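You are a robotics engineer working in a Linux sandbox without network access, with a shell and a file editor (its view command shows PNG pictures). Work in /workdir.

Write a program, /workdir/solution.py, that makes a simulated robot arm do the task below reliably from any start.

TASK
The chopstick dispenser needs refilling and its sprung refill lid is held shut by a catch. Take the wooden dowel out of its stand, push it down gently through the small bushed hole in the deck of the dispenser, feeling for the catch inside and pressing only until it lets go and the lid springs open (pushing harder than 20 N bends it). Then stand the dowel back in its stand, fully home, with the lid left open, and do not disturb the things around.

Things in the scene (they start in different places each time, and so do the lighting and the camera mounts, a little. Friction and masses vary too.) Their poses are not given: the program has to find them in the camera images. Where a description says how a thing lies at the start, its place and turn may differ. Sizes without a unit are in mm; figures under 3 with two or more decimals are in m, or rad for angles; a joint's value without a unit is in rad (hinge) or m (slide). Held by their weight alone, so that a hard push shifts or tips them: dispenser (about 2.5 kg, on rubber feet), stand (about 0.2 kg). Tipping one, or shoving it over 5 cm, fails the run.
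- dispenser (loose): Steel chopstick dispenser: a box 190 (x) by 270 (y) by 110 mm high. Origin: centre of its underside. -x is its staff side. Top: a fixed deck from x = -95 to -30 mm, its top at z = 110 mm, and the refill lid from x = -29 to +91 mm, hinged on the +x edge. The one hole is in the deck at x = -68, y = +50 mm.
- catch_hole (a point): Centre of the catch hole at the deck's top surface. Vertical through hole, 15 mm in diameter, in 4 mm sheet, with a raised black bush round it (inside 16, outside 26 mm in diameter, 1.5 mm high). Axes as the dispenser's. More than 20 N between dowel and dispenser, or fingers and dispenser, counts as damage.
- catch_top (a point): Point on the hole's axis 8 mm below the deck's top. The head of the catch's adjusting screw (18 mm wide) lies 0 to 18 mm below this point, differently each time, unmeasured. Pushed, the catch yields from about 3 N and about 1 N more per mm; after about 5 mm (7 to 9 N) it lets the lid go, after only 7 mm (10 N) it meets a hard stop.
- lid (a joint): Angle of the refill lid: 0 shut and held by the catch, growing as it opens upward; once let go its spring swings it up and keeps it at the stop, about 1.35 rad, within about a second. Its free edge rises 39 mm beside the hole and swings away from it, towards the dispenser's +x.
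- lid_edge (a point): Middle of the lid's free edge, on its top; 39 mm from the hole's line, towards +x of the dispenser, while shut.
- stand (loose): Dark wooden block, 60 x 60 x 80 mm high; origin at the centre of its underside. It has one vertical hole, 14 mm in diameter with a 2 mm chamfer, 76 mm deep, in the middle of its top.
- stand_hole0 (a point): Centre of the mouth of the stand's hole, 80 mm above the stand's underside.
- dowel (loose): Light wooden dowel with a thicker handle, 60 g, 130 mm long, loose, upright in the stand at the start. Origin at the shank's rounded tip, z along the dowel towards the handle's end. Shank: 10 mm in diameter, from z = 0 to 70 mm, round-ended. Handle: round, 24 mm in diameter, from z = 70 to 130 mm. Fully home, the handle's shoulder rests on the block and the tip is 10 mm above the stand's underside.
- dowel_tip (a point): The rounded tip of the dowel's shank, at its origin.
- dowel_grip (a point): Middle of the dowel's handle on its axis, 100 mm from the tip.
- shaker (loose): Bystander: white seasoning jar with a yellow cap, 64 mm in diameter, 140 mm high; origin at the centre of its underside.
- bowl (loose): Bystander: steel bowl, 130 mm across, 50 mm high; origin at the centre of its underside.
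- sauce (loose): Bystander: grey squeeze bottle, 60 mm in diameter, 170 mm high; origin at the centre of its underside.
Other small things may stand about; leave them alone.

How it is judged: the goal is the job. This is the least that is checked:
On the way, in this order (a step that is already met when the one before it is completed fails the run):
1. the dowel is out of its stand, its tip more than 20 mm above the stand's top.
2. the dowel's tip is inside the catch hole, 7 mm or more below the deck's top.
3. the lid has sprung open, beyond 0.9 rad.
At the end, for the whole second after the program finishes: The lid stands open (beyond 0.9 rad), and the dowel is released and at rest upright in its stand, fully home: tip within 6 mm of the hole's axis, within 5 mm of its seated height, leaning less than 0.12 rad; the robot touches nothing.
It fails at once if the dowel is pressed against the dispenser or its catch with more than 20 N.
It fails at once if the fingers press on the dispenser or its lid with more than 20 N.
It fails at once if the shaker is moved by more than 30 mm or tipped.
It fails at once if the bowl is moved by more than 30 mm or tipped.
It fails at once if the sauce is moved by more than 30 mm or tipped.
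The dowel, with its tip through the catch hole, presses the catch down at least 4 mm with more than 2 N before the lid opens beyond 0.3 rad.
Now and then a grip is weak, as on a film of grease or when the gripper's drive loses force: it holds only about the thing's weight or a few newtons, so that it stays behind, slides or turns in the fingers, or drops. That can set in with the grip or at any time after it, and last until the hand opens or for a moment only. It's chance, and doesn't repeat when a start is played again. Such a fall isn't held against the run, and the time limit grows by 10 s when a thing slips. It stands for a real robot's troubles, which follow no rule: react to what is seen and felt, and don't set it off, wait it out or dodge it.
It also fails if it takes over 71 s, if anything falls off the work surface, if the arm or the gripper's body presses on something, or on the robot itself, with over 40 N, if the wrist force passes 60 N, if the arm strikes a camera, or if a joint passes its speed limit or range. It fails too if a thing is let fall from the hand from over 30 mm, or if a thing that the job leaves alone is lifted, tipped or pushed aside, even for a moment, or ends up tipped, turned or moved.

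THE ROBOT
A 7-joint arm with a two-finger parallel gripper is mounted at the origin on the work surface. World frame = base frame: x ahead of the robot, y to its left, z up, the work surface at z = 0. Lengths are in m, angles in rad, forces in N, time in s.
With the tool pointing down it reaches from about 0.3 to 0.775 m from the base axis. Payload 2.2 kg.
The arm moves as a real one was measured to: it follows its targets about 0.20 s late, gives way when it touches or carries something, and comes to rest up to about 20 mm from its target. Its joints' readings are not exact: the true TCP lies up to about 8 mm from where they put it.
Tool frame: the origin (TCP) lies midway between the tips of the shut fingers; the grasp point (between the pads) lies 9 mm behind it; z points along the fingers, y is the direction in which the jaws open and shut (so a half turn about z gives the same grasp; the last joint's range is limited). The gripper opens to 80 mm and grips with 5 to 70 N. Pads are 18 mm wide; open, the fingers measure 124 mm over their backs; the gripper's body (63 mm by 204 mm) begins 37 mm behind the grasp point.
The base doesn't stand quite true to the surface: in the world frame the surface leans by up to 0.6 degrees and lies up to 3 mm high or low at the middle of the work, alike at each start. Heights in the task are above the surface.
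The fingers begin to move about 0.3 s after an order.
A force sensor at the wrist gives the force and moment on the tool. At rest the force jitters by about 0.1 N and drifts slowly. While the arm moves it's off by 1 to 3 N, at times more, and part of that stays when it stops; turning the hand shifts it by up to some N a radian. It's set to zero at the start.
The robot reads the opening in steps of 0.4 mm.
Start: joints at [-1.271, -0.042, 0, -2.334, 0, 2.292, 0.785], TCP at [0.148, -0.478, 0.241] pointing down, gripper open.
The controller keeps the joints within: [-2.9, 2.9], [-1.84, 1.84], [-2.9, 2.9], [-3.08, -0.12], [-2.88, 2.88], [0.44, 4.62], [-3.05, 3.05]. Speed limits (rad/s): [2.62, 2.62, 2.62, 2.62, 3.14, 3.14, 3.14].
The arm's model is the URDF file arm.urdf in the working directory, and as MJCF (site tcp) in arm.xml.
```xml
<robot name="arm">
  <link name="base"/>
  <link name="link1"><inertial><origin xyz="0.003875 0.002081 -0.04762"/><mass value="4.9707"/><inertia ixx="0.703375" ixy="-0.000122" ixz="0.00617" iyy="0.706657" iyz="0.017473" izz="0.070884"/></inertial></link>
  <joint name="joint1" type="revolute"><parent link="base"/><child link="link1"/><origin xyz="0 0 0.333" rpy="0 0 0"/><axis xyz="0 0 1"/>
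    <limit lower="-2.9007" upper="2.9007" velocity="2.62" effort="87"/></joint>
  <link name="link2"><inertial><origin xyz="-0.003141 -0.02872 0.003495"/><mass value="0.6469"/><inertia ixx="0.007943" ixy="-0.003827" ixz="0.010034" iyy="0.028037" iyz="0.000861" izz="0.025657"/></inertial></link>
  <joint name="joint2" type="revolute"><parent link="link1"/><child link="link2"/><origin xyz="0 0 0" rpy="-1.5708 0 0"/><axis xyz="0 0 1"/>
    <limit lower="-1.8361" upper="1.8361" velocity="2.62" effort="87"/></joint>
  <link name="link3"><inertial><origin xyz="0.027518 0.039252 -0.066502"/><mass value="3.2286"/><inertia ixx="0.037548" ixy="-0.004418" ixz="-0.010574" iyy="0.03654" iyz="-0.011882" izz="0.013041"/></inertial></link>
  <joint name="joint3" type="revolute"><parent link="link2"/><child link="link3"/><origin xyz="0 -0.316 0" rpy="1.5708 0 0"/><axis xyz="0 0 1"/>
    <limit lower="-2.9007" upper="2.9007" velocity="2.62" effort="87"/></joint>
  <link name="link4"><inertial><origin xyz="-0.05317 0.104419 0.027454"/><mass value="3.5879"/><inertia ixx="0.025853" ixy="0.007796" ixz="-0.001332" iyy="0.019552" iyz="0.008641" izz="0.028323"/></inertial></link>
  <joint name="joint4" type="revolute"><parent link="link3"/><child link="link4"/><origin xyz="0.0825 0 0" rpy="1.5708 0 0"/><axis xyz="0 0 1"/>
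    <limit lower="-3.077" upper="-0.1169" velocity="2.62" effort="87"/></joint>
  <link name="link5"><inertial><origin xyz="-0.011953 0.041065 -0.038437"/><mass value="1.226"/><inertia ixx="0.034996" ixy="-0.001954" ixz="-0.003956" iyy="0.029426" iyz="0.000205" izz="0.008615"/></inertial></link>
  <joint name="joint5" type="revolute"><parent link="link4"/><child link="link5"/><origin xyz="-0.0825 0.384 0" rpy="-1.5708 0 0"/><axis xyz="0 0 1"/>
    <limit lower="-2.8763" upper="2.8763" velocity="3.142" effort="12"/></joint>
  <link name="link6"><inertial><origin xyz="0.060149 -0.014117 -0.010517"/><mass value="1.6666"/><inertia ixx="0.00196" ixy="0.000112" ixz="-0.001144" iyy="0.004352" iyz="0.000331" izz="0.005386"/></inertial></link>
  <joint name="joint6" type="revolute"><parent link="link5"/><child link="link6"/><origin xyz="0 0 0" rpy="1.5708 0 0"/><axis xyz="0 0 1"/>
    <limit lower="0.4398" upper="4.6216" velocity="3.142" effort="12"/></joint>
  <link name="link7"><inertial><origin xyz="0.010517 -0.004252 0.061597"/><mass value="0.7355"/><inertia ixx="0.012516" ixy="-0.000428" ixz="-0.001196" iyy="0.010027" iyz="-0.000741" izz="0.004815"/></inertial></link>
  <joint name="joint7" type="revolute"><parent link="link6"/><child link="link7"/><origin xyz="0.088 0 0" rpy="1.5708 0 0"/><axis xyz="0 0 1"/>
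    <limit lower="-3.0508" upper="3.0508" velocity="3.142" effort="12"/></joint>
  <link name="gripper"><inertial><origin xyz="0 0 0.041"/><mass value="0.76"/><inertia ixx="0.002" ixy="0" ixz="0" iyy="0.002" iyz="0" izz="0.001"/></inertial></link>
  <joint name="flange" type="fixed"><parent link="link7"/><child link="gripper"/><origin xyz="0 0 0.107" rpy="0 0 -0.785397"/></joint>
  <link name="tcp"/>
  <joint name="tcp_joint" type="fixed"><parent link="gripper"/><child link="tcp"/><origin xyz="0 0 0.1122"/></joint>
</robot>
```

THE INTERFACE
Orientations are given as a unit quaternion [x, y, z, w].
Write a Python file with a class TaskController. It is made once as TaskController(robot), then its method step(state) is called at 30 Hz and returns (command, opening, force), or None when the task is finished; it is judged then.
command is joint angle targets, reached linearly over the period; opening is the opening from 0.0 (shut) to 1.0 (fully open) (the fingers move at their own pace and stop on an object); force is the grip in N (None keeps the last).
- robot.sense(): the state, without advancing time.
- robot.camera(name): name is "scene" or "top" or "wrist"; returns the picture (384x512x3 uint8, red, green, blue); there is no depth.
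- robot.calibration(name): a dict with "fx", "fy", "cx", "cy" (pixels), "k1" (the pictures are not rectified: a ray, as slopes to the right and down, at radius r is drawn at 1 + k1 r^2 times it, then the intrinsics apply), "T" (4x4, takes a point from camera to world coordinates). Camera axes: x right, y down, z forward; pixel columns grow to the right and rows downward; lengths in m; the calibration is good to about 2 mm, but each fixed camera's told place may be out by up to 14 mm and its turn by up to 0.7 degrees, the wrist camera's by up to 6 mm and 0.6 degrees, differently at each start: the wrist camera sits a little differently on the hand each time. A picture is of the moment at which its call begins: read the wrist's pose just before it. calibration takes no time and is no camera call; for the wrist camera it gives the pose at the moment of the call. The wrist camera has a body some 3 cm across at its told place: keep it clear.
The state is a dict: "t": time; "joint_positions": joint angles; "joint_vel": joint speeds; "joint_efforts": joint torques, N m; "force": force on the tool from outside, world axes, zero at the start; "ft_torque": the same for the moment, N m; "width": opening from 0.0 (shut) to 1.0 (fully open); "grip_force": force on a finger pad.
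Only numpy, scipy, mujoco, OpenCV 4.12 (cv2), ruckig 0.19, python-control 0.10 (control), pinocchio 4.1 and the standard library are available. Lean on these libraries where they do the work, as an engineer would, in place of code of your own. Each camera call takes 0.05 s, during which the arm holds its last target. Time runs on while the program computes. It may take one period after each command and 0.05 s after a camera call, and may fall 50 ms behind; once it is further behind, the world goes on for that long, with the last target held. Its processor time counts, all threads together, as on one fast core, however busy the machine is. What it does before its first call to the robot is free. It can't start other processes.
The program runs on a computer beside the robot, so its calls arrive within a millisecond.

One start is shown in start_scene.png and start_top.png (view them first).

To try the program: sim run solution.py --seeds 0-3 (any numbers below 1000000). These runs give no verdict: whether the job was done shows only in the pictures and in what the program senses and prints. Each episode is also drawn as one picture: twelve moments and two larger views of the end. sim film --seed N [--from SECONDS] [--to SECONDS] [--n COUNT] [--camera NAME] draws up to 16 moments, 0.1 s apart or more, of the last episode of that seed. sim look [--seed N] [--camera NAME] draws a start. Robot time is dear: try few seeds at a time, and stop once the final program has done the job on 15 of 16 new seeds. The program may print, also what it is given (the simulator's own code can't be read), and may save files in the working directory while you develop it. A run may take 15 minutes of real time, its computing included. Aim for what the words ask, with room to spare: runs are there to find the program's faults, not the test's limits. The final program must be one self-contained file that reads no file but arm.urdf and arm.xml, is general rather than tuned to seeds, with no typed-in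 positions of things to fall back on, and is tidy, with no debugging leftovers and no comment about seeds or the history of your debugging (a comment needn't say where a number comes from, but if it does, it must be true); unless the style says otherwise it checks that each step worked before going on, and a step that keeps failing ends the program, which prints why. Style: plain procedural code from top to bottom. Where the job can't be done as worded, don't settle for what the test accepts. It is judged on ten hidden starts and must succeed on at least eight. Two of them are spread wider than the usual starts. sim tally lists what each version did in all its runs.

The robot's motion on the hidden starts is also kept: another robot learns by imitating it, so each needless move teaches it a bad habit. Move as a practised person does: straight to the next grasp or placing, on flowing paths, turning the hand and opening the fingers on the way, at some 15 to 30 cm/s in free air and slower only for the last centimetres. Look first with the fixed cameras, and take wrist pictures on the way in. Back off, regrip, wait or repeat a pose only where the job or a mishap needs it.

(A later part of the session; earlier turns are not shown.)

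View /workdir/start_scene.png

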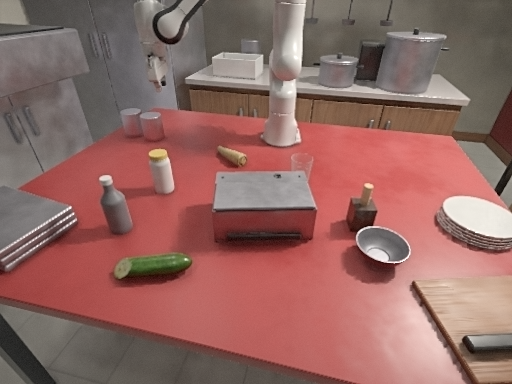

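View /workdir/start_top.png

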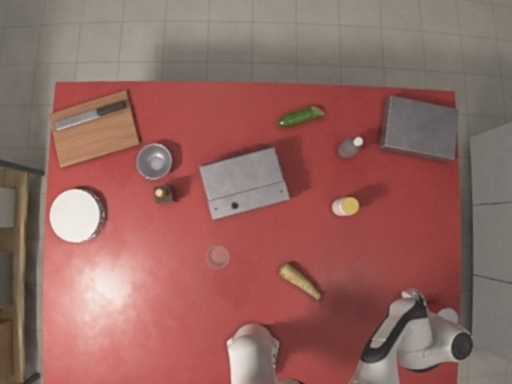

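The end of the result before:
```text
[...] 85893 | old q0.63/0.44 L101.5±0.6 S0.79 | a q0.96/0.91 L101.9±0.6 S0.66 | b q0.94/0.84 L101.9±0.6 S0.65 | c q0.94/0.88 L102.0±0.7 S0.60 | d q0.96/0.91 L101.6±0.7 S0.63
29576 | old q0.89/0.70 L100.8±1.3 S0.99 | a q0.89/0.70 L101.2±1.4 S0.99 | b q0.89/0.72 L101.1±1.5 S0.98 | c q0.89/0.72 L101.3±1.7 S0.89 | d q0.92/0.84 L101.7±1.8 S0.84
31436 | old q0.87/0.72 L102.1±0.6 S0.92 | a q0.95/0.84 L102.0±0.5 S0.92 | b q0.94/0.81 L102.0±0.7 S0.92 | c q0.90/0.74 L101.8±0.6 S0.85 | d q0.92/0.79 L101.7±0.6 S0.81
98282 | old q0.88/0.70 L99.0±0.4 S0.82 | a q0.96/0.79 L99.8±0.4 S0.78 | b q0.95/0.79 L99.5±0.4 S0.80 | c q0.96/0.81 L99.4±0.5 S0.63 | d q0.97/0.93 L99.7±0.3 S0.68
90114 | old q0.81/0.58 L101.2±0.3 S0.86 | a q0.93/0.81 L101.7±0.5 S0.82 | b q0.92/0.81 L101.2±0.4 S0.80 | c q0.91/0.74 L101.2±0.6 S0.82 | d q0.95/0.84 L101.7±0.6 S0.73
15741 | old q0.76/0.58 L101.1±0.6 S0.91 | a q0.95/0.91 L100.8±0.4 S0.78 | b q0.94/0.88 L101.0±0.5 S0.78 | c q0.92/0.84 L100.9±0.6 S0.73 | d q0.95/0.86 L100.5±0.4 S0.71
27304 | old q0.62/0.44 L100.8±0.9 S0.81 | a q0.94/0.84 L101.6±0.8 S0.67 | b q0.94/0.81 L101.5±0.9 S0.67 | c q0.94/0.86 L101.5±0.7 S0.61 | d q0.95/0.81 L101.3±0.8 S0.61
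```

```bash
cd /workdir; cat > dev/ed.py <<'E'
s=open('/workdir/solution.py').read()
def rep(a,b,n=1):
    global s
    assert s.count(a)==n,(a,s.count(a)); s=s.replace(a,b)
def between(a,b,new):
    global s
    i=s.index(a);j=s.index(b,i);s=s[:i]+new+s[j:]
def save(): open('/workdir/solution.py','w').write(s)
E
python3 - <<'E'
import sys;sys.path.insert(0,'dev');from ed import *
rep("GRIP_HEIGHT = 0.105","GRIP_HEIGHT = 0.107")
rep('''    view.woodiness = 2.0 * (g - b) + 0.25 * g
''','''    view.wood_by_light = 2.0 * (g - b) + 0.25 * g
    view.wood_by_hue = (g - b) * (1 + 300 / (g + b + 20)) + 0.25 * g
''')
rep('''def dowel_at(tip, axis, place):
    """A dowel that is not in the hand; its place is "stand", "hole" or "lying"."""
    return SimpleNamespace(tip=tip, axis=axis, place=place)
''','''def dowel_at(tip, axis, place, doubt=0.006):
    """A dowel that is not in the hand; its place is "stand", "hole", "lying" or "lost"."""
    return SimpleNamespace(tip=tip, axis=axis, place=place, doubt=doubt)


def dowel_at_home(mouth, doubt=0.006):
    return dowel_at(mouth - SHANK_LENGTH * UP, UP, "stand", doubt)
''')
rep('dowel=dowel_at(mouth - SHANK_LENGTH * UP, UP, "stand"))','dowel=dowel_at_home(mouth, doubt=0.056))')
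rep('dowel_at(world.mouth - SHANK_LENGTH * UP, UP, "stand"), None','dowel_at_home(world.mouth), None')
between("def see_free_dowel","def held_dowel",'''def see_free_dowel(view, dowel):
    """The dowel, when out of the hand, if it is within its doubt of where it is expected; else None."""
    if not in_picture(view, project(view.cal, dowel.tip + 0.09 * dowel.axis), 30):
        return None
    side = unit(np.cross(dowel.axis, UP if dowel.place == "lying" else [1, 0, 0]))
    tilts = np.array([side, np.cross(side, dowel.axis)])
    moves = np.array([[1, 0, 0], [0, 1, 0], UP if dowel.place == "lying" else dowel.axis])
    shifts = span(dowel.doubt, 0.0035 if dowel.doubt > 0.02 else 0.002)
    layers = [view.wood_by_hue]
    if dowel.place == "stand":
        pivot, low, spread = GRIP_HEIGHT, SHANK_LENGTH, [0.03, 0.03, 0.0015, 0.02, 0.02]
        candidates = grid(shifts, shifts, [0], [0], [0])
        layers.insert(0, view.wood_by_light)
    elif dowel.place == "hole":
        pivot = (DECK_HEIGHT - dowel.tip[2]) / dowel.axis[2]
        low, spread = pivot + 0.008, [0.001, 0.001, 0.01, 0.2, 0.2]
        leans = span(22 * dowel.doubt, 0.04)
        candidates = grid([0], [0], span(dowel.doubt / 2, 0.005), leans, leans)
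    else:
        pivot, low, spread = SHANK_LENGTH, 0.0, [0.03, 0.03, 0.0015, 0.2, 0.02]
        candidates = grid(shifts, shifts, [0], span(8 * dowel.doubt, 0.08), [0])

    def placed(x):
        axis = unit(dowel.axis + x[:, 3:] @ tilts)
        return dowel.tip + pivot * (dowel.axis - axis) + x[:, :2] @ moves[:2] + x[:, 2:3] * (
            UP if dowel.place == "lying" else axis), axis

    def outline(x):
        return dowel_outline(*placed(x), view.cal["T"][:3, 3], low, DOWEL_LENGTH)

    start = search_outline(view, layers[0], outline, candidates)
    x, quality = max((fit_outline(view, layer, outline, start, np.zeros(5), spread) for layer in layers),
                     key=lambda fit: fit[1])
    if dowel.place == "stand":
        x[3:] = 0
    tip, axis = placed(x[None])
    return dowel_at(tip[0], axis[0], dowel.place) if quality > 0.55 else None


''')
rep('''    moves = np.array([[1, 0, 0], [0, 1, 0], UP if dowel.place == "lying" else dowel.axis])
''','')
rep('''        return dowel.tip + pivot * (dowel.axis - axis) + x[:, :2] @ moves[:2] + x[:, 2:3] * (
            UP if dowel.place == "lying" else axis), axis
''','''        shift = x[:, :3] * [1, 1, 0] + x[:, 2:3] * (UP if dowel.place == "lying" else axis)
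        return dowel.tip + pivot * (dowel.axis - axis) + shift, axis
''')
rep("view.woodiness","view.wood_by_hue",3)
rep("prior = (arm.held if low else arm.likely_hold) * [1, 0, 1, 1, 0]","prior = (arm.clear_hold if low else arm.likely_hold) * [1, 0, 1, 1, 0]")
rep("arm.first_hold = arm.likely_hold = arm.held\n","arm.likely_hold = arm.clear_hold = arm.held\n")
rep('''        held = see_hold(arm, view, -1.0 if rim is None else rim[2] - tip[2])
''','''        buried = -1.0 if rim is None else rim[2] - tip[2]
        held = see_hold(arm, view, buried)
''')
rep('''                arm.held = arm.held + 0.4 * (held - arm.held)
''','''                arm.held = arm.held + 0.4 * (held - arm.held)
            if buried < -0.002:
                arm.clear_hold = arm.held
''')
rep("low = buried + 0.006 if buried > -0.002 else 0.0","low = buried + 0.006 if buried >= -0.002 else 0.0")
between("def slide(arm):","def weak_for","")
rep("    start = rim_round(world, tip_of(arm))\n","    start, grip_height = rim_round(world, tip_of(arm)), arm.held[2]\n")
between("        if (start is world.mouth and rim is world.hole","        if start is not None and not over_something",'''        slid = arm.held[2] - grip_height > 0.005
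        if sunk_in(arm, world) is not None and (slid or weak_for(arm) > 0 and tip_height < start[2] - 0.01):
            world.wants_regrip = True
            raise Mishap("the grip is too weak to lift the dowel")
''')
rep('''def carry_step(''','''def sunk_in(arm, world):
    """The rim that the held dowel's tip is below, or None."""
    tip = tip_of(arm)
    rim = rim_round(world, tip)
    return rim if rim is not None and tip[2] < rim[2] - 0.005 else None


def carry_step(''')
rep(" or slide(arm) < -0.012):"," or against_palm(arm)):")
rep('''def weak_for(arm):''','''def against_palm(arm):
    """Whether the dowel has slid up the fingers as far as it can."""
    return arm.held[2] < min(DOWEL_LENGTH - PALM_DEPTH + 0.003, arm.clear_hold[2] - 0.005)


def weak_for(arm):''')
rep("FULL_WIDTH = 0.080\n","FULL_WIDTH = 0.080\nPALM_DEPTH = 0.037\n")
rep('''    tip = tip_of(arm)
    if world.wants_regrip and rim_round(world, tip) is world.mouth and tip[2] < world.mouth[2] - 0.01:
''','''    if world.wants_regrip and sunk_in(arm, world) is world.mouth:
''')
# approach
rep('''    reach = 0.056 if world.top_shift is None else 0.021
''','')
rep('''        guess = dowel_at(np.r_[dowel.tip[:2], world.dowel.tip[2]], dowel.axis, dowel.place)
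        seen = view and see_free_dowel(view, guess, 0.006 if sightings else reach)
''','''        guess = dowel_at(np.r_[dowel.tip[:2], world.dowel.tip[2]], dowel.axis, dowel.place, dowel.doubt)
        seen = view and see_free_dowel(view, world.dowel if dowel.place == "hole" else guess)
''')
rep('see_free_dowel(take_view(arm, "wrist"), world.dowel, 0.008)','see_free_dowel(take_view(arm, "wrist"), world.dowel)')
rep('''def go_across(arm, xy, angles, speed=0.28):''','''def go_across(arm, xy, angles, duration=None):''')
rep('''[*(speed * share), 1.1, 0.6, 0.6],
                          [0.6, 0.6, 2.5, 1.5, 1.5], [2.5, 2.5, 10, 6, 6])''','''[*(TRAVEL_SPEED * share), 1.1, 0.6, 0.6],
                          [0.6, 0.6, 2.5, 1.5, 1.5], [2.5, 2.5, 10, 6, 6], duration=duration)''')
rep("GRIP_FORCE = 50.0\n","GRIP_FORCE = 50.0\nTRAVEL_SPEED = 0.28\n")
# closing
between("    deadline = arm.height.end + 2.0\n","# ---------------------------------------------------------------- carrying",'''    while arm.height.end - arm.clock > 0.35:
        yield from advance(arm)
        if arm.state["force"][2] - zero[2] > 7:
            stop_feeling(arm)
            if arm.pose[2, 3] > goal[2] + 0.008:
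                raise Mishap("the fingers came down on something")
    yield from close_fingers(arm)
    arm.held = arm.likely_hold = arm.clear_hold = hold_of(arm.pose, dowel)
    world.wants_regrip = dowel.place == "lying"
    if dowel.place == "hole":
        drawn_out = goal + 0.035 * dowel.axis
        go_across(arm, drawn_out[:2], arm.across.goal[2:], duration=1.0)
        go_height(arm, drawn_out[2], duration=1.0)
        yield from finish_move(arm)


def close_fingers(arm):
    arm.opening = 0.0
    deadline = arm.state["t"] + 2.0
    while arm.state["grip_force"] < 3 and arm.state["width"] * FULL_WIDTH > 0.018 and arm.state["t"] < deadline:
        yield from advance(arm)
    yield from wait(arm, 0.06)
    if abs(arm.state["width"] * FULL_WIDTH - 2 * HANDLE_RADIUS) > 0.004:
        raise Mishap("the fingers missed the handle")
    arm.last_firm = arm.state["t"]


def open_fingers(arm):
    arm.opening = APPROACH_OPENING
    deadline = arm.state["t"] + 2.0
    while arm.state["width"] * FULL_WIDTH < 0.03:
        yield from advance(arm)
        if arm.state["t"] > deadline:
            raise Failure("the fingers do not open")


''')
import ed
i=ed.s.rindex("def open_fingers");j=ed.s.index("def withdraw");ed.s=ed.s[:i]+ed.s[j:]
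between('''    stop_feeling(arm)
    go_height(arm, planned_height(arm) + depth + 0.03)''','def height_off_seat','''    stop_feeling(arm)
    world.wants_regrip = against_palm(arm)
    if not world.wants_regrip:
        go_height(arm, planned_height(arm) + depth + 0.03)
    deadline = arm.state["t"] + 1.5
    while not (view and lid_is_open(world, view)):
        view = yield from carry_step(arm, world, 0.11)
        if arm.state["t"] > deadline:
            raise Mishap("the lid has not sprung open")
    world.lid_open = True


def regrip_in_hole(arm, world):
    """Pin a sliding dowel between the catch and the palm, so that it stays upright, and grip it anew."""
    world.wants_regrip = False
    arm.feeling = True
    go_height(arm, planned_height(arm) - 0.06, 0.02)
    while arm.blocked < 0.004:
        yield from carry_step(arm, world, 0.11)
        if arm.clock > arm.height.end or arm.pose[2, 3] < world.hole[2] + 0.03:
            raise Mishap("no catch is to be felt in the hole")
    brake(arm)
    if against_palm(arm):
        yield from open_fingers(arm)
        yield from close_fingers(arm)
        arm.likely_hold = arm.clear_hold = arm.held
    stop_feeling(arm)


''')
rep('''                elif world.lid_open or world.wants_regrip:
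''','''                elif world.wants_regrip and sunk_in(arm, world) is world.hole:
                    yield from regrip_in_hole(arm, world)
                elif world.lid_open or world.wants_regrip:
''')
rep('''    for guess in (dowel_at(world.mouth - SHANK_LENGTH * UP, UP, "stand"), dowel_at(world.hole - 0.018 * UP, UP, "hole")):
        seen = level_distance(guess.tip, last) < 0.1 and see_free_dowel(view, guess, 0.021)
''','''    for guess in (dowel_at_home(world.mouth, 0.021), dowel_at(world.hole - 0.018 * UP, UP, "hole", 0.03)):
        seen = see_free_dowel(view, guess)
''')
rep('axis, axis, "lying"))','axis, axis, "lying", 0.021))')
rep('''    cells = np.stack(''','''    if world.lid_open:
        lens = view.cal["T"][:3, 3] + shift
        crossing = lens + (points - lens) * (lens[2] - DECK_HEIGHT) / (lens[2] - points[..., 2:])
        x, y = np.moveaxis(in_box_frame(world, crossing[..., :2]), -1, 0)
        wood[(x > -0.03) & (x < BOX_HALF[0] + 0.03) & (np.abs(y) < BOX_HALF[1])] = 0
    cells = np.stack(''')
rep("np.abs(turned(PLAN - world.hole[:2], -world.box_yaw) + HOLE_ON_BOX)","np.abs(in_box_frame(world, PLAN))")
rep('''# ---------------------------------------------------------------- close looks''','''def in_box_frame(world, xy):
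    return turned(xy - world.hole[:2], -world.box_yaw) + HOLE_ON_BOX


# ---------------------------------------------------------------- close looks''')
save()
E
python3 - <<'E'
s=open('/workdir/dev/rec.py').read()
s=s.replace("'withdraw')","'withdraw','regrip_in_hole')")
s=s.replace("s.t0<st['t']<s.t0+INJ['dur']: c=","s.t0<st['t']<s.t0+INJ['dur'] and not s.over:\n                if c[1]>0 and INJ.get('until_open'): s.over=True\n                else: c=").replace("s.t0=None\n","s.t0=None;s.over=False\n",1)
open('/workdir/dev/rec.py','w').write(s)
E
echo '{"after":"/carry_to","delay":1.2,"dur":9,"opening":0.303,"force":5,"until_open":1}' > dev/inject.txt; sim run dev/rec.py --seeds 102 | grep -v drawn
echo '{"after":"put_back","delay":-0.01,"dur":1.5,"opening":0.6,"force":5}' > dev/inject.txt; sed -i 's/"after":"put_back","delay":-0.01/"after":"\/carry_to","delay":2.3/' dev/inject.txt;  sim run dev/rec.py --seeds 102 | grep -v drawn
echo '{"after":"open_lid","delay":1.25,"dur":0.25,"opening":0.35,"force":50}' > dev/inject.txt; sim run dev/rec.py --seeds 103,105 | grep -v drawn
```

```text
seed 102: ran (18.42 s, 0.28 s of it while the program computed)
  peaks (forces smoothed over 0.04 s; joint_speed as a share of its limit): {'wrist_N': 8.22, 'joint_speed': 0.23}
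  printed:
    Done: the lid is open and the dowel stands home.
    /workdir/data/run_1799216112937006746 pick_up@0.3 open_lid@3.9 regrip_in_hole@10.2 put_back@11.3 withdraw@16.1
1 run
seed 102: ran (29.97 s, 1.57 s of it while the program computed)
  peaks (forces smoothed over 0.04 s; joint_speed as a share of its limit): {'wrist_N': 8.44, 'joint_speed': 0.74}
  printed:
    11.3 s: the dowel has slipped out of the fingers
    19.0 s: the wrist camera does not find the dowel
    Done: the lid is open and the dowel stands home.
    /workdir/data/run_1799216149560416089 pick_up@0.3 open_lid@3.9 put_back@9.2 find_dowel@11.3 pick_up@14.2 find_dowel@19.0 pick_up@19.7 put_back@23.5 withdraw@27.6
1 run
seed 103: ran (25.27 s, 0.33 s of it while the program computed)
  peaks (forces smoothed over 0.04 s; joint_speed as a share of its limit): {'wrist_N': 8.27, 'joint_speed': 0.31}
  printed:
    6.9 s: the dowel is held too poorly to press with
    9.6 s: the dowel does not go into the stand
    Done: the lid is open and the dowel stands home.
    /workdir/data/run_1799216182244844653 pick_up@0.3 open_lid@5.1 put_back@6.9 put_back@9.6 pick_up@12.4 open_lid@13.5 put_back@18.6 withdraw@22.9
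seed 105: ran (10.23 s, 1.47 s of it while the program computed)
  peaks (forces smoothed over 0.04 s; joint_speed as a share of its limit): {'wrist_N': 1.86, 'joint_speed': 0.22}
  printed:
    5.9 s: the dowel has slipped out of the fingers
    Stopped: the hand has no room at [0.6 0.1 0.1].
    /workdir/data/run_1799216166563264346 pick_up@0.3 open_lid@3.9 find_dowel@5.9 pick_up@8.9
2 run
```

```bash
cd /workdir; python3 dev/show.py 16089 10.5 22; cp pics/m1.png pics/a.png; python3 dev/show.py 64346 5 9; cp pics/m1.png pics/b.png; python3 dev/show.py 44653 6 11; python3 dev/show.py 44653
```

View /workdir/pics/a.png

View /workdir/pics/b.png

View /workdir/pics/m1.png

View /workdir/pics/m0.png

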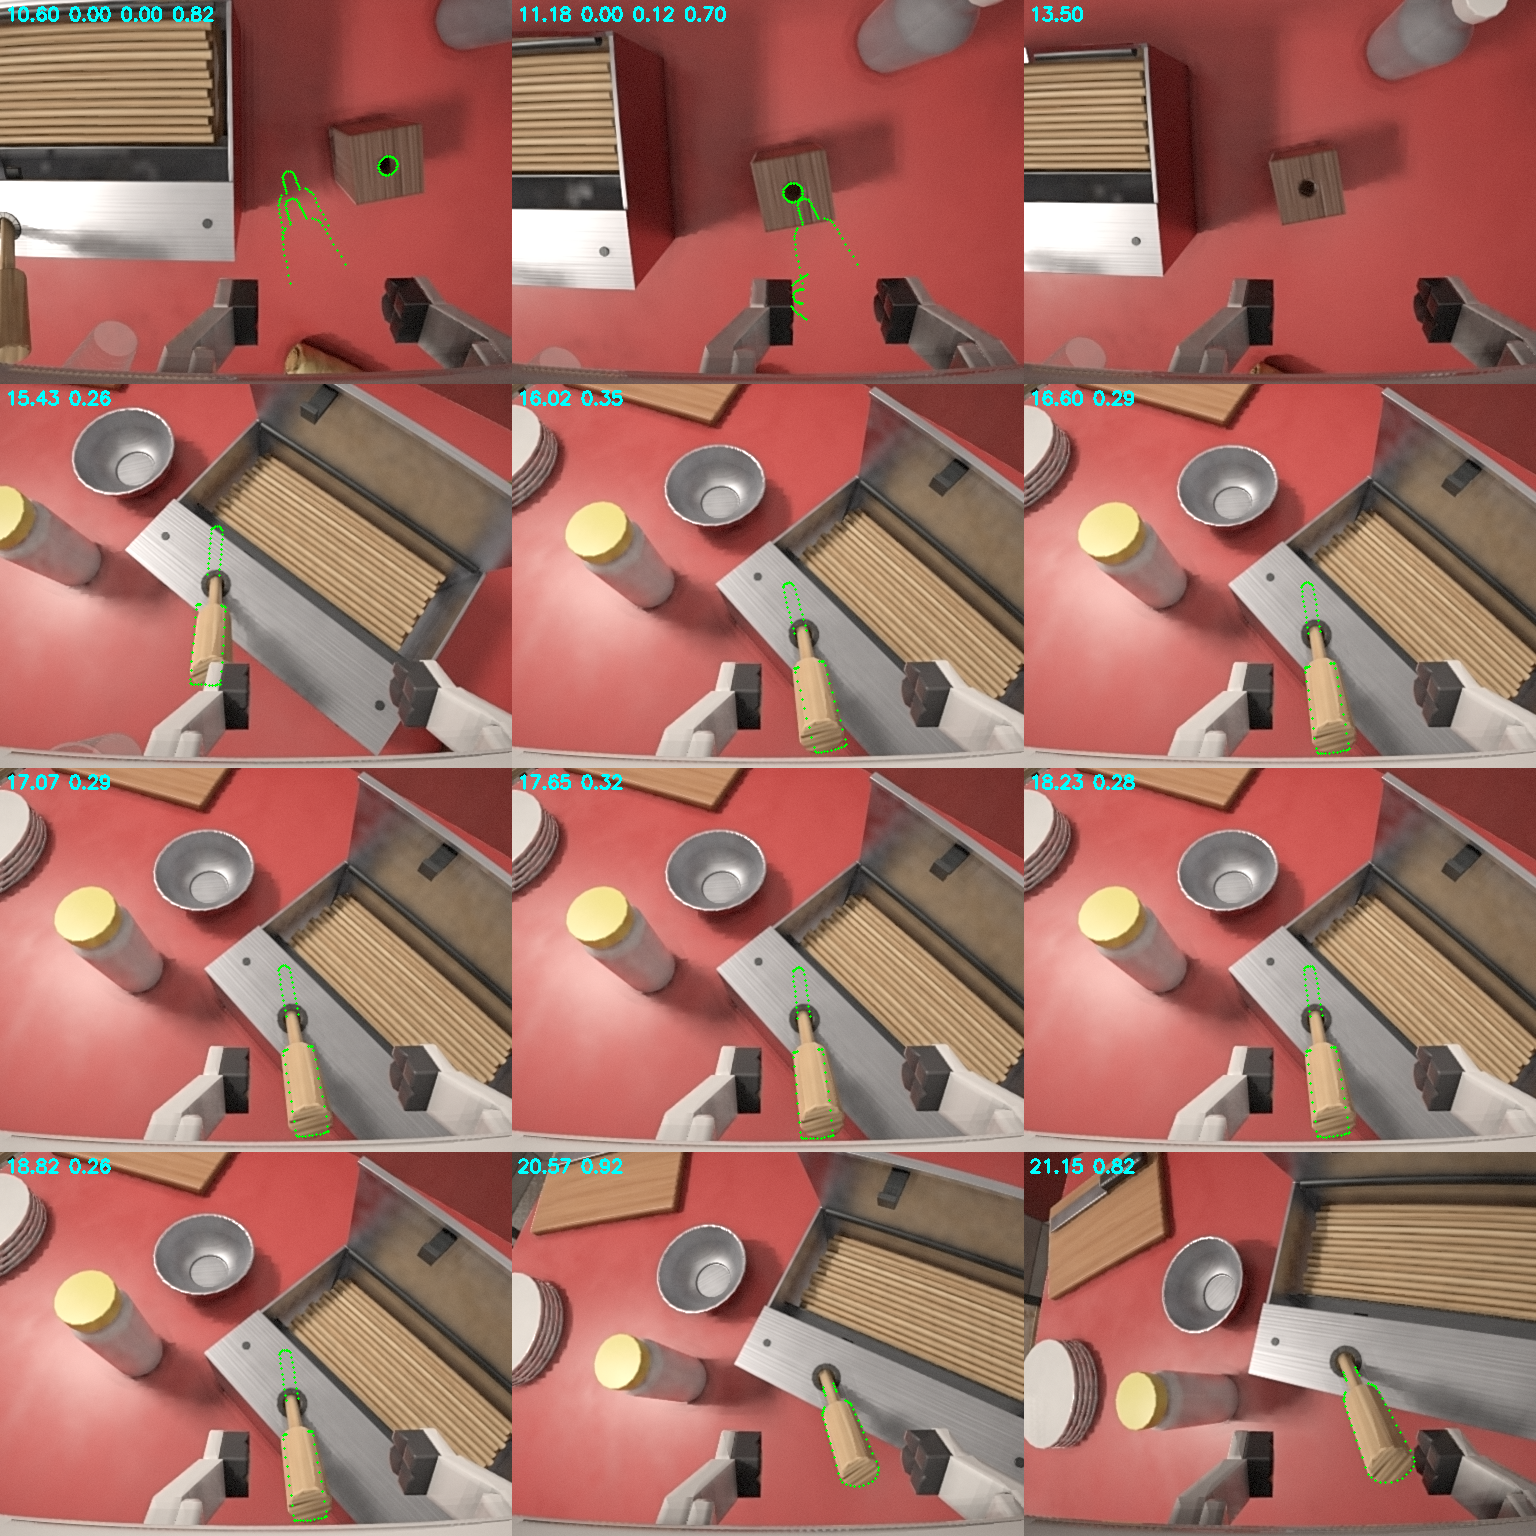

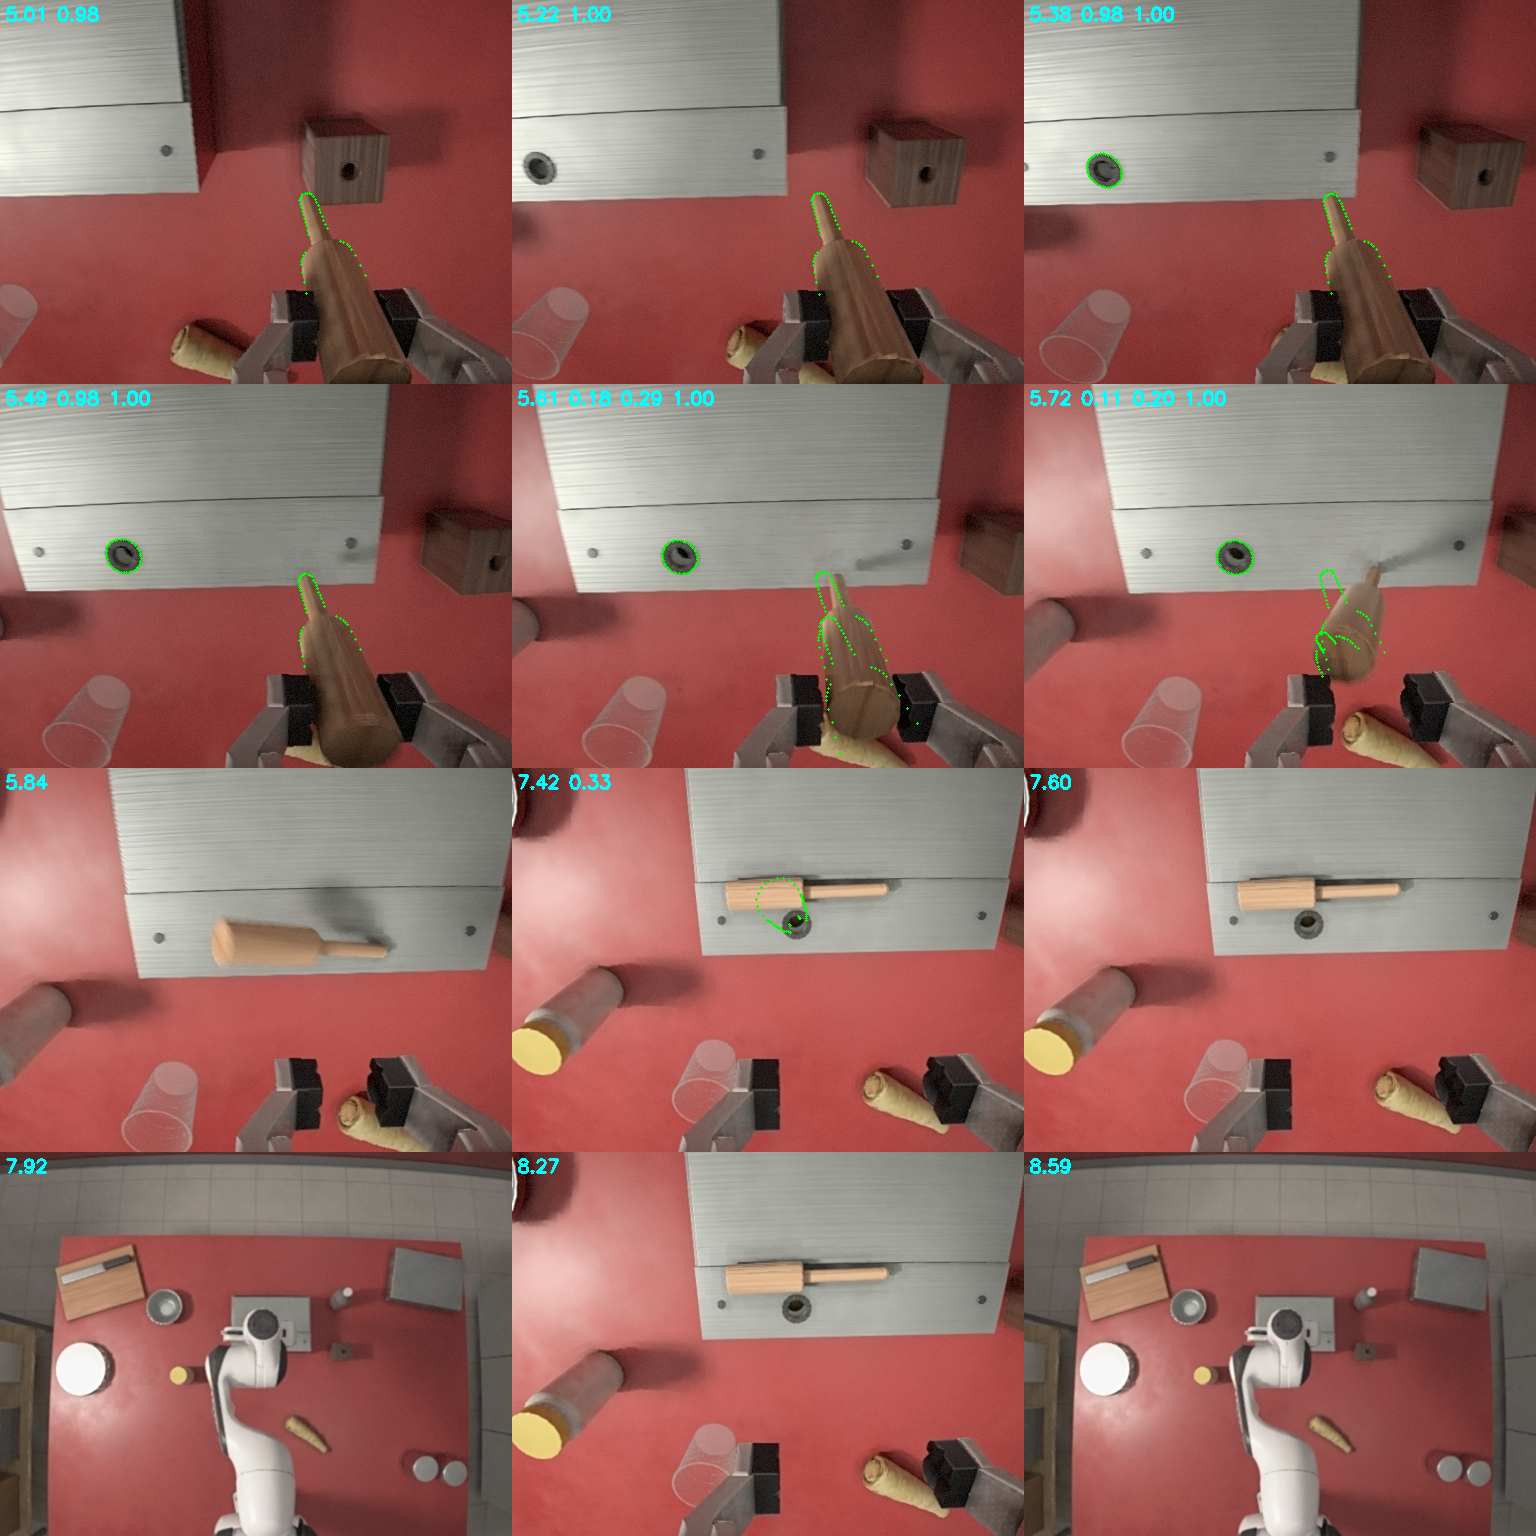

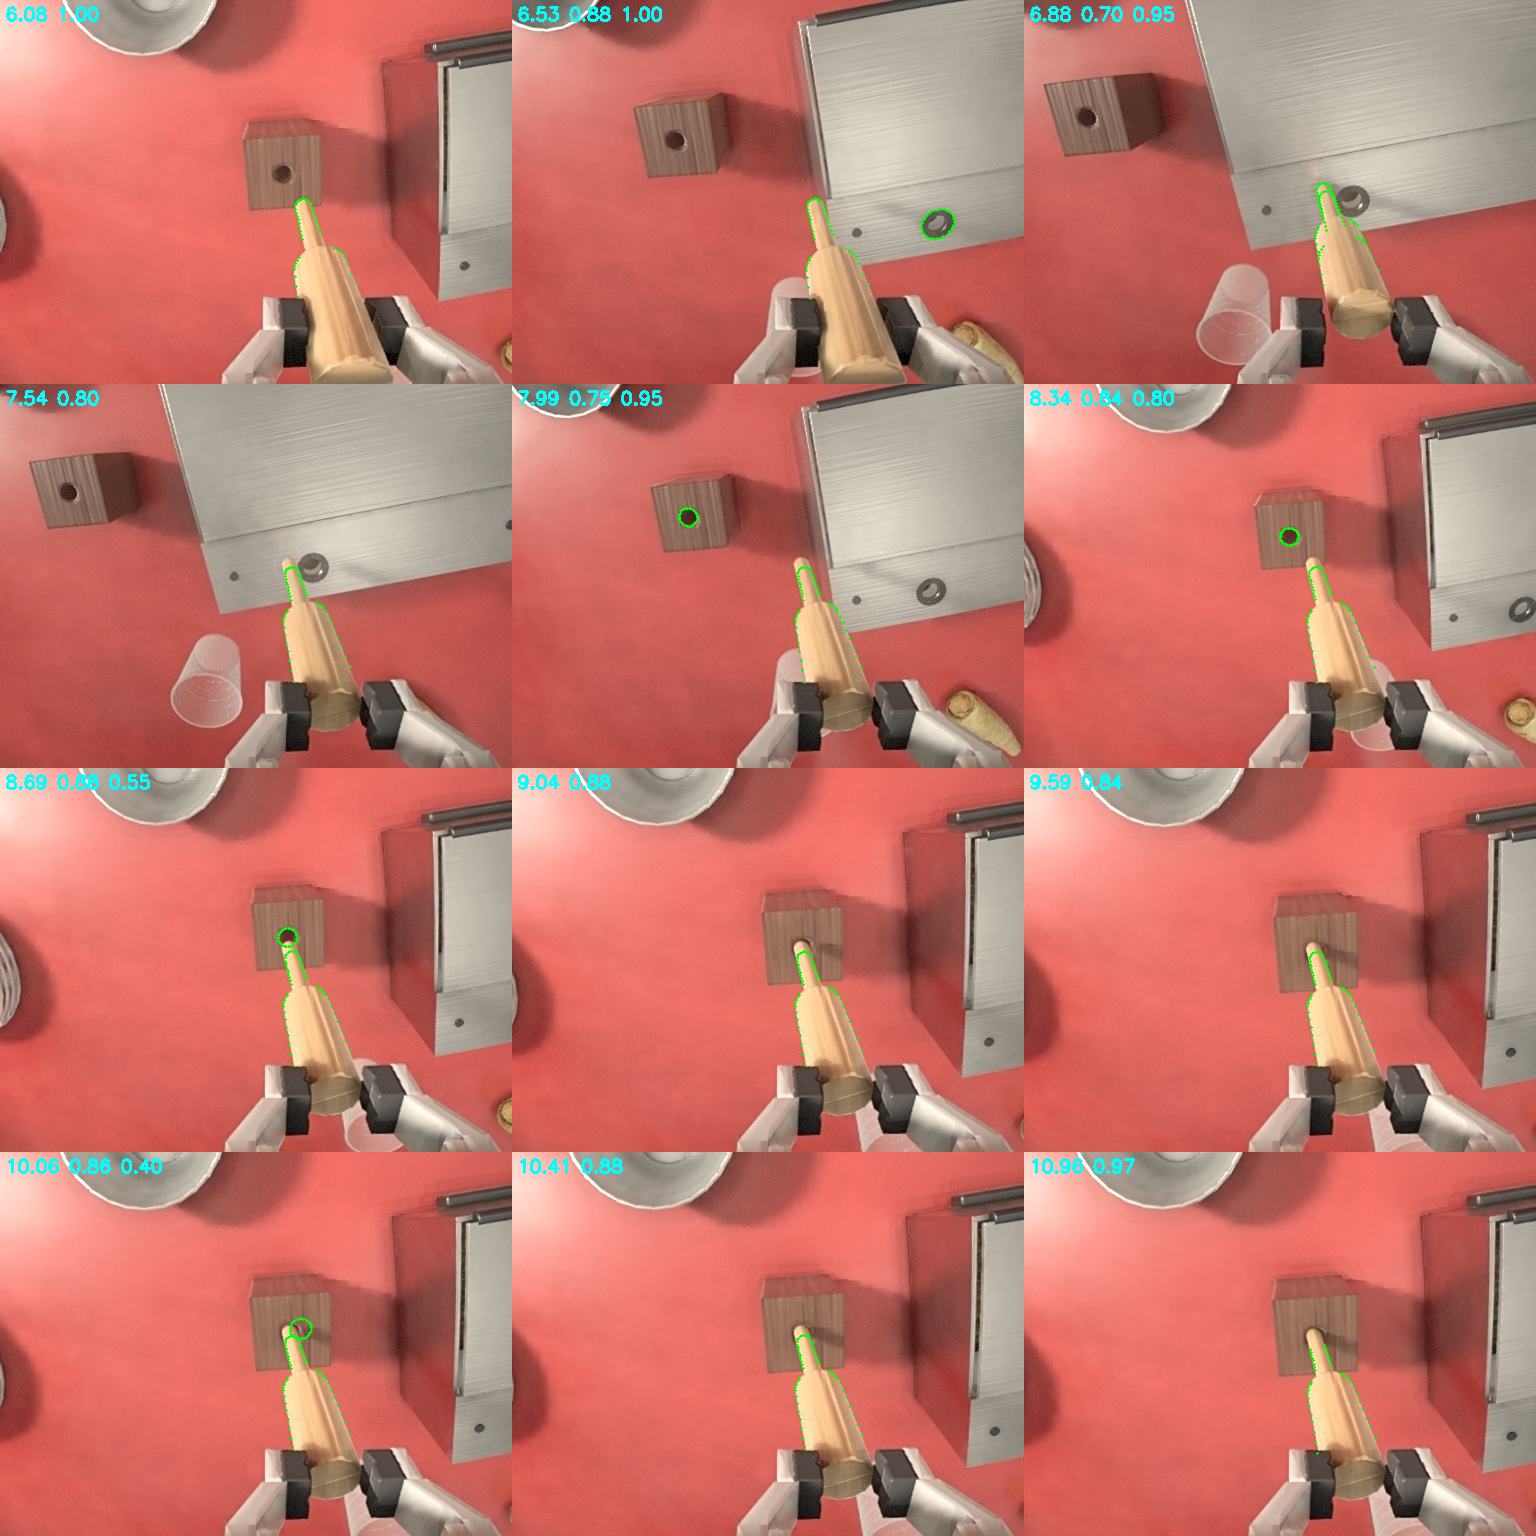

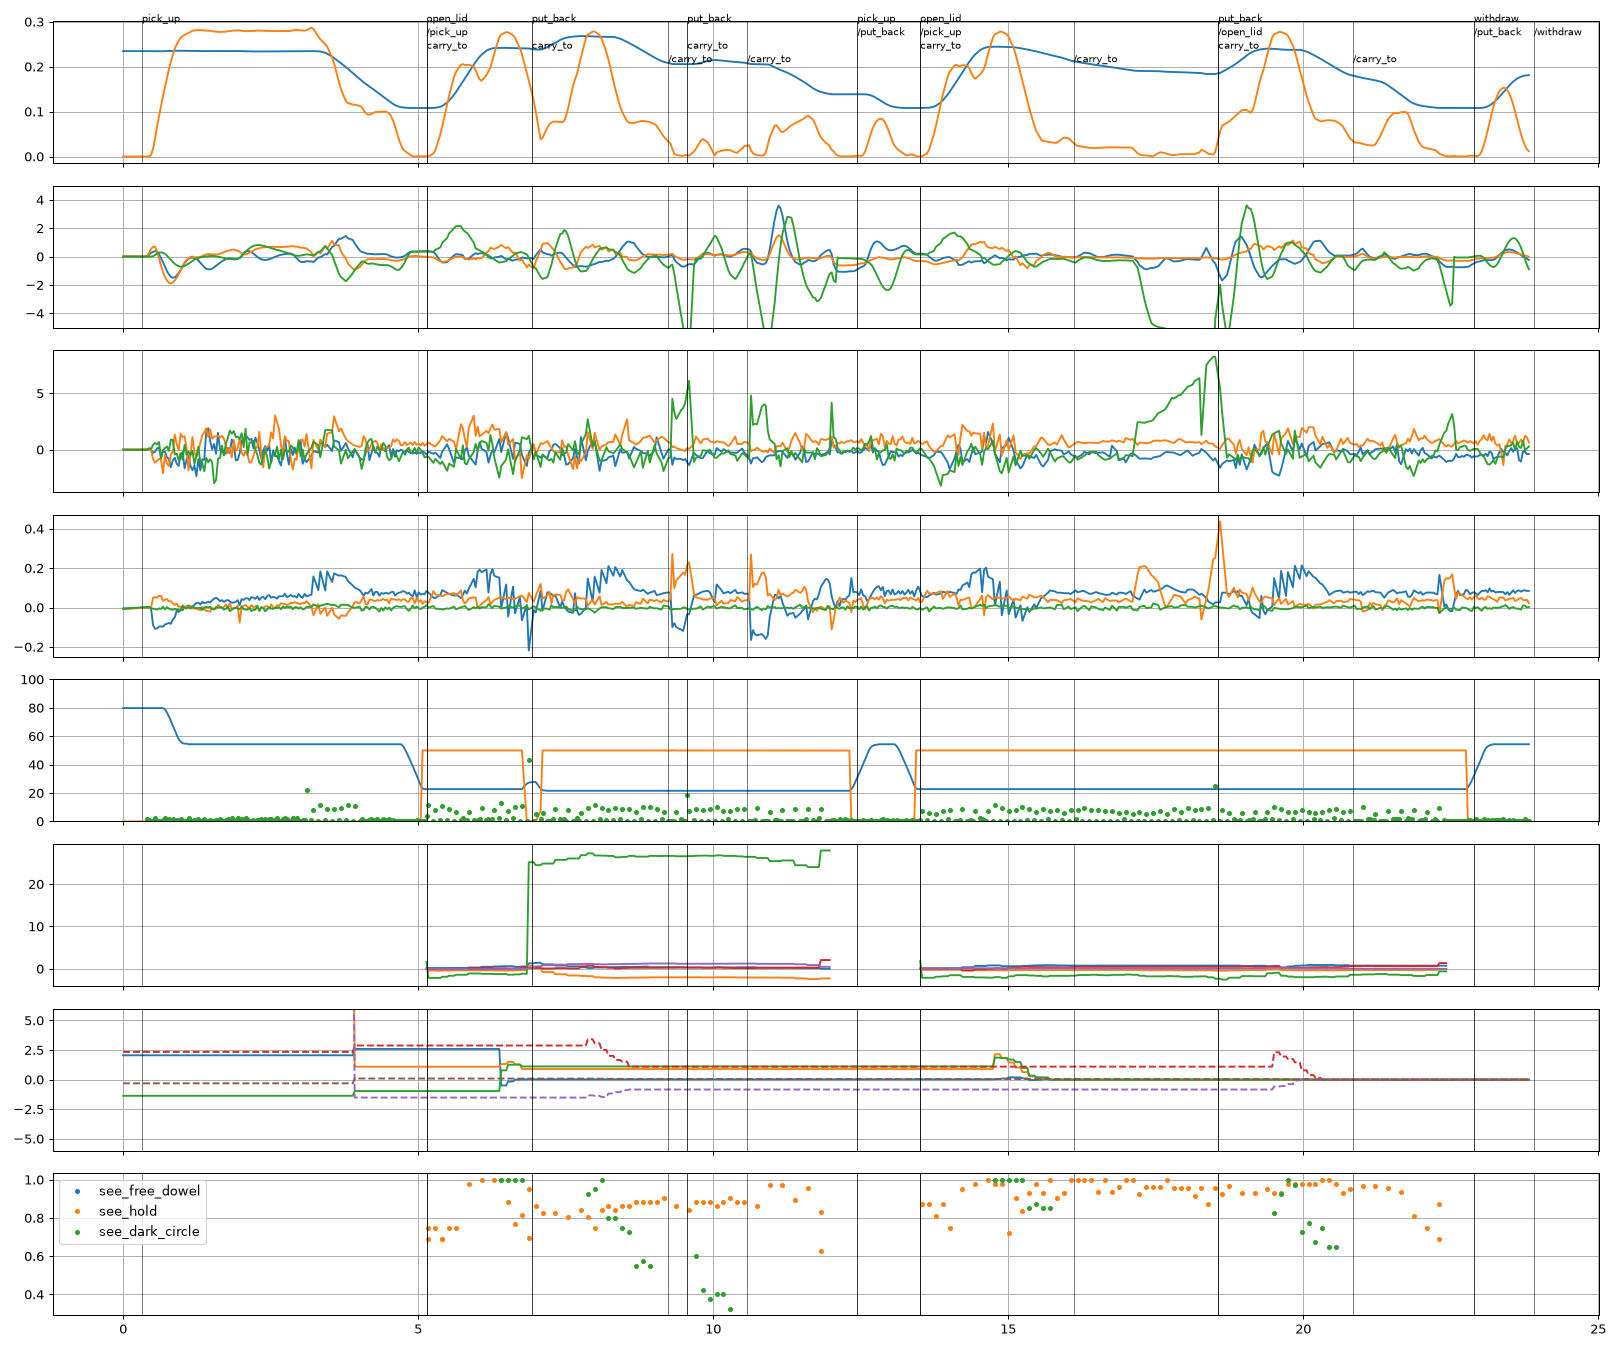

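```bash
cd /workdir; python3 - <<'E'
import sys;sys.path.insert(0,'dev');from ed import *
rep("    if quality < 0.7:\n","    if quality < (0.7 if low else 0.9):\n")
rep("other_quality > quality + 0.15","other_quality > quality + (0.15 if low else 0.1)")
rep('''def obstacles(world):
    """Upright columns (x, y, radius, height) for all that stands about, the opened lid included."""
''','''def obstacles(world, with_lid):
    """Upright columns (x, y, radius, height) for all that stands about, and for the opened lid if asked."""
''')
between("    return np.vstack([world.bystanders, [[*xy","def hand_balls",'''    return np.vstack([world.bystanders, [*world.mouth[:2], 0.04, STAND_HEIGHT - 0.01]]
                     + [[*xy, 0.014, DECK_HEIGHT] for xy in box] + [[*xy, 0.009, edge_z] for xy in lid if with_lid])


''')
rep("    columns, balls = obstacles(world), hand_balls(arm)\n    bearing","    columns, balls = obstacles(world, with_lid), hand_balls(arm)\n    bearing")
rep("def choose_pose(arm, world, point, offset, options, preferred_yaw):","def choose_pose(arm, world, point, offset, options, preferred_yaw, with_lid):")
rep('''    columns, balls = obstacles(world), hand_balls(arm)
    if not world.lid_open:
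        columns = columns[columns[:, 3] < 0.2]
''','''    columns, balls = obstacles(world, world.lid_open), hand_balls(arm)
''')
rep("GRASP_POINT, options, yaw)","GRASP_POINT, options, yaw, world.lid_open)")
rep("GRASP_POINT, options, world.box_yaw)","GRASP_POINT, options, world.box_yaw, True)")
rep("held_dowel(arm.held)[0], options, preferred)[0]","held_dowel(arm.held)[0], options, preferred,\n                          world.lid_open)[0]")
rep("(-0.78, -0.65, -0.52)","(-0.78, -0.65, -0.52, -0.4)")
rep("    deadline = arm.across.end + 3.0\n    while True:\n        view = yield from advance(arm, 0.11)","    deadline = arm.across.end + 2.0\n    while True:\n        view = yield from advance(arm, 0.11)")
rep('''            go_height(arm, goal[2] + lead_in - 0.008, duration=arm.across.end - arm.clock + 0.45)
            sinking = True
''','''            go_height(arm, goal[2] + lead_in - 0.008, duration=max(arm.across.end - arm.clock, 0) + 0.45)
            sinking, deadline = True, arm.height.end + 2.0
''')
save()
E
cat > dev/t3.py <<'E'
import sys;sys.path.insert(0,'dev');from a7 import *
R,P=load('44653');m=R['mount'];L=R['log'];tt=np.array([l['t'] for l in L])
a=None
for p in P:
    if 6.9<p[1]['t']<9:
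        h=L[np.searchsorted(tt,p[1]['t'])-1]['held']
        if a is None: a=NS(held=h,likely_hold=h,clear_hold=h)
        x=S.see_hold(a,mkview(p,m),-1);print('%.2f'%p[1]['t'],None if x is None else x*1e3)
        if x is not None:
            if abs(x[2]-a.held[2])>.003 or abs(x[3]-a.held[3])>.04: a.likely_hold=x
            a.held=x
# reachability of lying picks and the following placement
R,P=load('64346');w=NS(**R['world']);print(w.dowel)
class Rb:
    def sense(s): return R['log'][-1]
import copy
for xy,z in (((.5,.05),.122),((.4,-.15),.012),((.35,.2),.012),((.55,.35),.012),((.3,0),.012)):
  out=''
  for hd in range(0,360,30):
    a=S.make_arm(Rb());a.mount=R['mount'];ax=np.array([np.cos(np.radians(hd)),np.sin(np.radians(hd)),0]);d=S.dowel_at(np.r_[xy,z]-.107*ax,ax,'lying')
    try:
        an=S.grasp_angles(a,w,d);pos=S.grasp_position(d,an);q=a.q;st=S.along(a.across,0)[0];mx=0
        for way in np.linspace(np.r_[st[:2],.25,st[2:]],np.r_[pos,an],30): q2=S.solve_joints(np.r_[S.round_the_base(way[:2]),way[2]],way[3:],q);mx=max(mx,abs(q2-q).max());q=q2
        a.q=q;a.pose=S.kinematics(q)[0];a.across=S.at_rest(np.r_[pos[:2],an]);a.height=S.at_rest([pos[2]]);a.held=S.hold_of(a.pose,d);out+=' %d:%.2f(%.2f)'%(hd,an[1],mx)
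        an2=S.choose_pose(a,w,w.mouth-.07*S.UP,S.held_dowel(a.held)[0],[S.upright_angles(a,w.box_yaw+t) for t in S.span(3.1,.1)],an[0],False);out+='>%.1f'%(an2[0]-an[0])
    except S.Failure: out+=' %d:X'%hd
  print(xy,out)
E
python3 dev/t3.py
```

```text
6.99 [  1.6  -0.6 128.4   5.1  21.2]
7.11 [  0.6  -2.1 131.    3.2  20.6]
7.33 [  0.3  -2.  131.9   5.4  20.7]
7.54 [  0.2  -2.1 131.7  -0.5  20.2]
7.76 [  0.1  -1.8 133.1  24.3  21.8]
7.88 [ -0.2  -1.8 133.8  19.8  21.3]
7.99 [  0.4  -2.4 131.1   2.1  16.8]
8.11 [  0.3  -2.2 131.9   3.   17.4]
8.22 [  0.5  -2.1 131.2   1.5  20.2]
8.34 [  0.4  -2.2 131.1   0.3  18.6]
8.46 [  0.4  -2.1 131.7   4.9  20. ]
8.57 [  0.4  -2.  131.9   6.4  20.4]
8.69 [  0.3  -2.  131.3  -1.6  23. ]
8.81 [  0.6  -2.  131.5   6.   21.8]
8.93 [  0.2  -1.9 131.6   2.4  24. ]
namespace(tip=array([ 0.6, -0.1,  0.1]), axis=array([0., 1., 0.]), place='lying', doubt=0.021)
(0.5, 0.05)  0:-0.78(0.16)>0.0 30:-0.78(0.18)>-0.7 60:X 90:X 120:-0.52(0.10)>0.0 150:-0.52(0.12)>-0.5 180:-0.65(0.48)>-0.6 210:-0.78(0.23)>-0.1 240:-0.78(0.15)>0.8 270:-0.78(0.14)>0.3 300:-0.78(0.14)>-0.0 330:-0.78(0.15)>0.3
(0.4, -0.15)  0:-0.40(0.16)>0.0 30:X 60:X 90:X 120:X 150:-0.78(0.49)>-0.1 180:-0.78(0.46)>-0.0 210:-0.78(0.25)>-0.1 240:-0.78(0.19)>0.8 270:-0.78(0.18)>0.3 300:X 330:-0.40(0.14)>0.4
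(0.35, 0.2)  0:X 30:X 60:X 90:X 120:X 150:X 180:X 210:-0.78(0.26)>-0.1 240:-0.78(0.32)>0.8 270:-0.78(0.22)>0.3 300:X 330:X
(0.55, 0.35)  0:-0.40(0.12)>0.0 30:-0.40(0.14)>-0.3 60:X 90:X 120:-0.52(0.10)>0.0 150:X 180:-0.40(0.10)>-1.2 210:-0.40(0.10)>-1.7 240:-0.40(0.10)>0.7 270:X 300:X 330:-0.40(0.11)>0.4
(0.3, 0)  0:-0.65(0.18)>0.0 30:-0.65(0.19)>-0.8 60:X 90:X 120:X 150:X 180:-0.65(0.51)>-0.7 210:-0.78(0.40)>-1.1 240:-0.78(0.25)>0.8 270:-0.78(0.20)>0.3 300:-0.78(0.18)>-0.0 330:-0.65(0.17)>0.2
```

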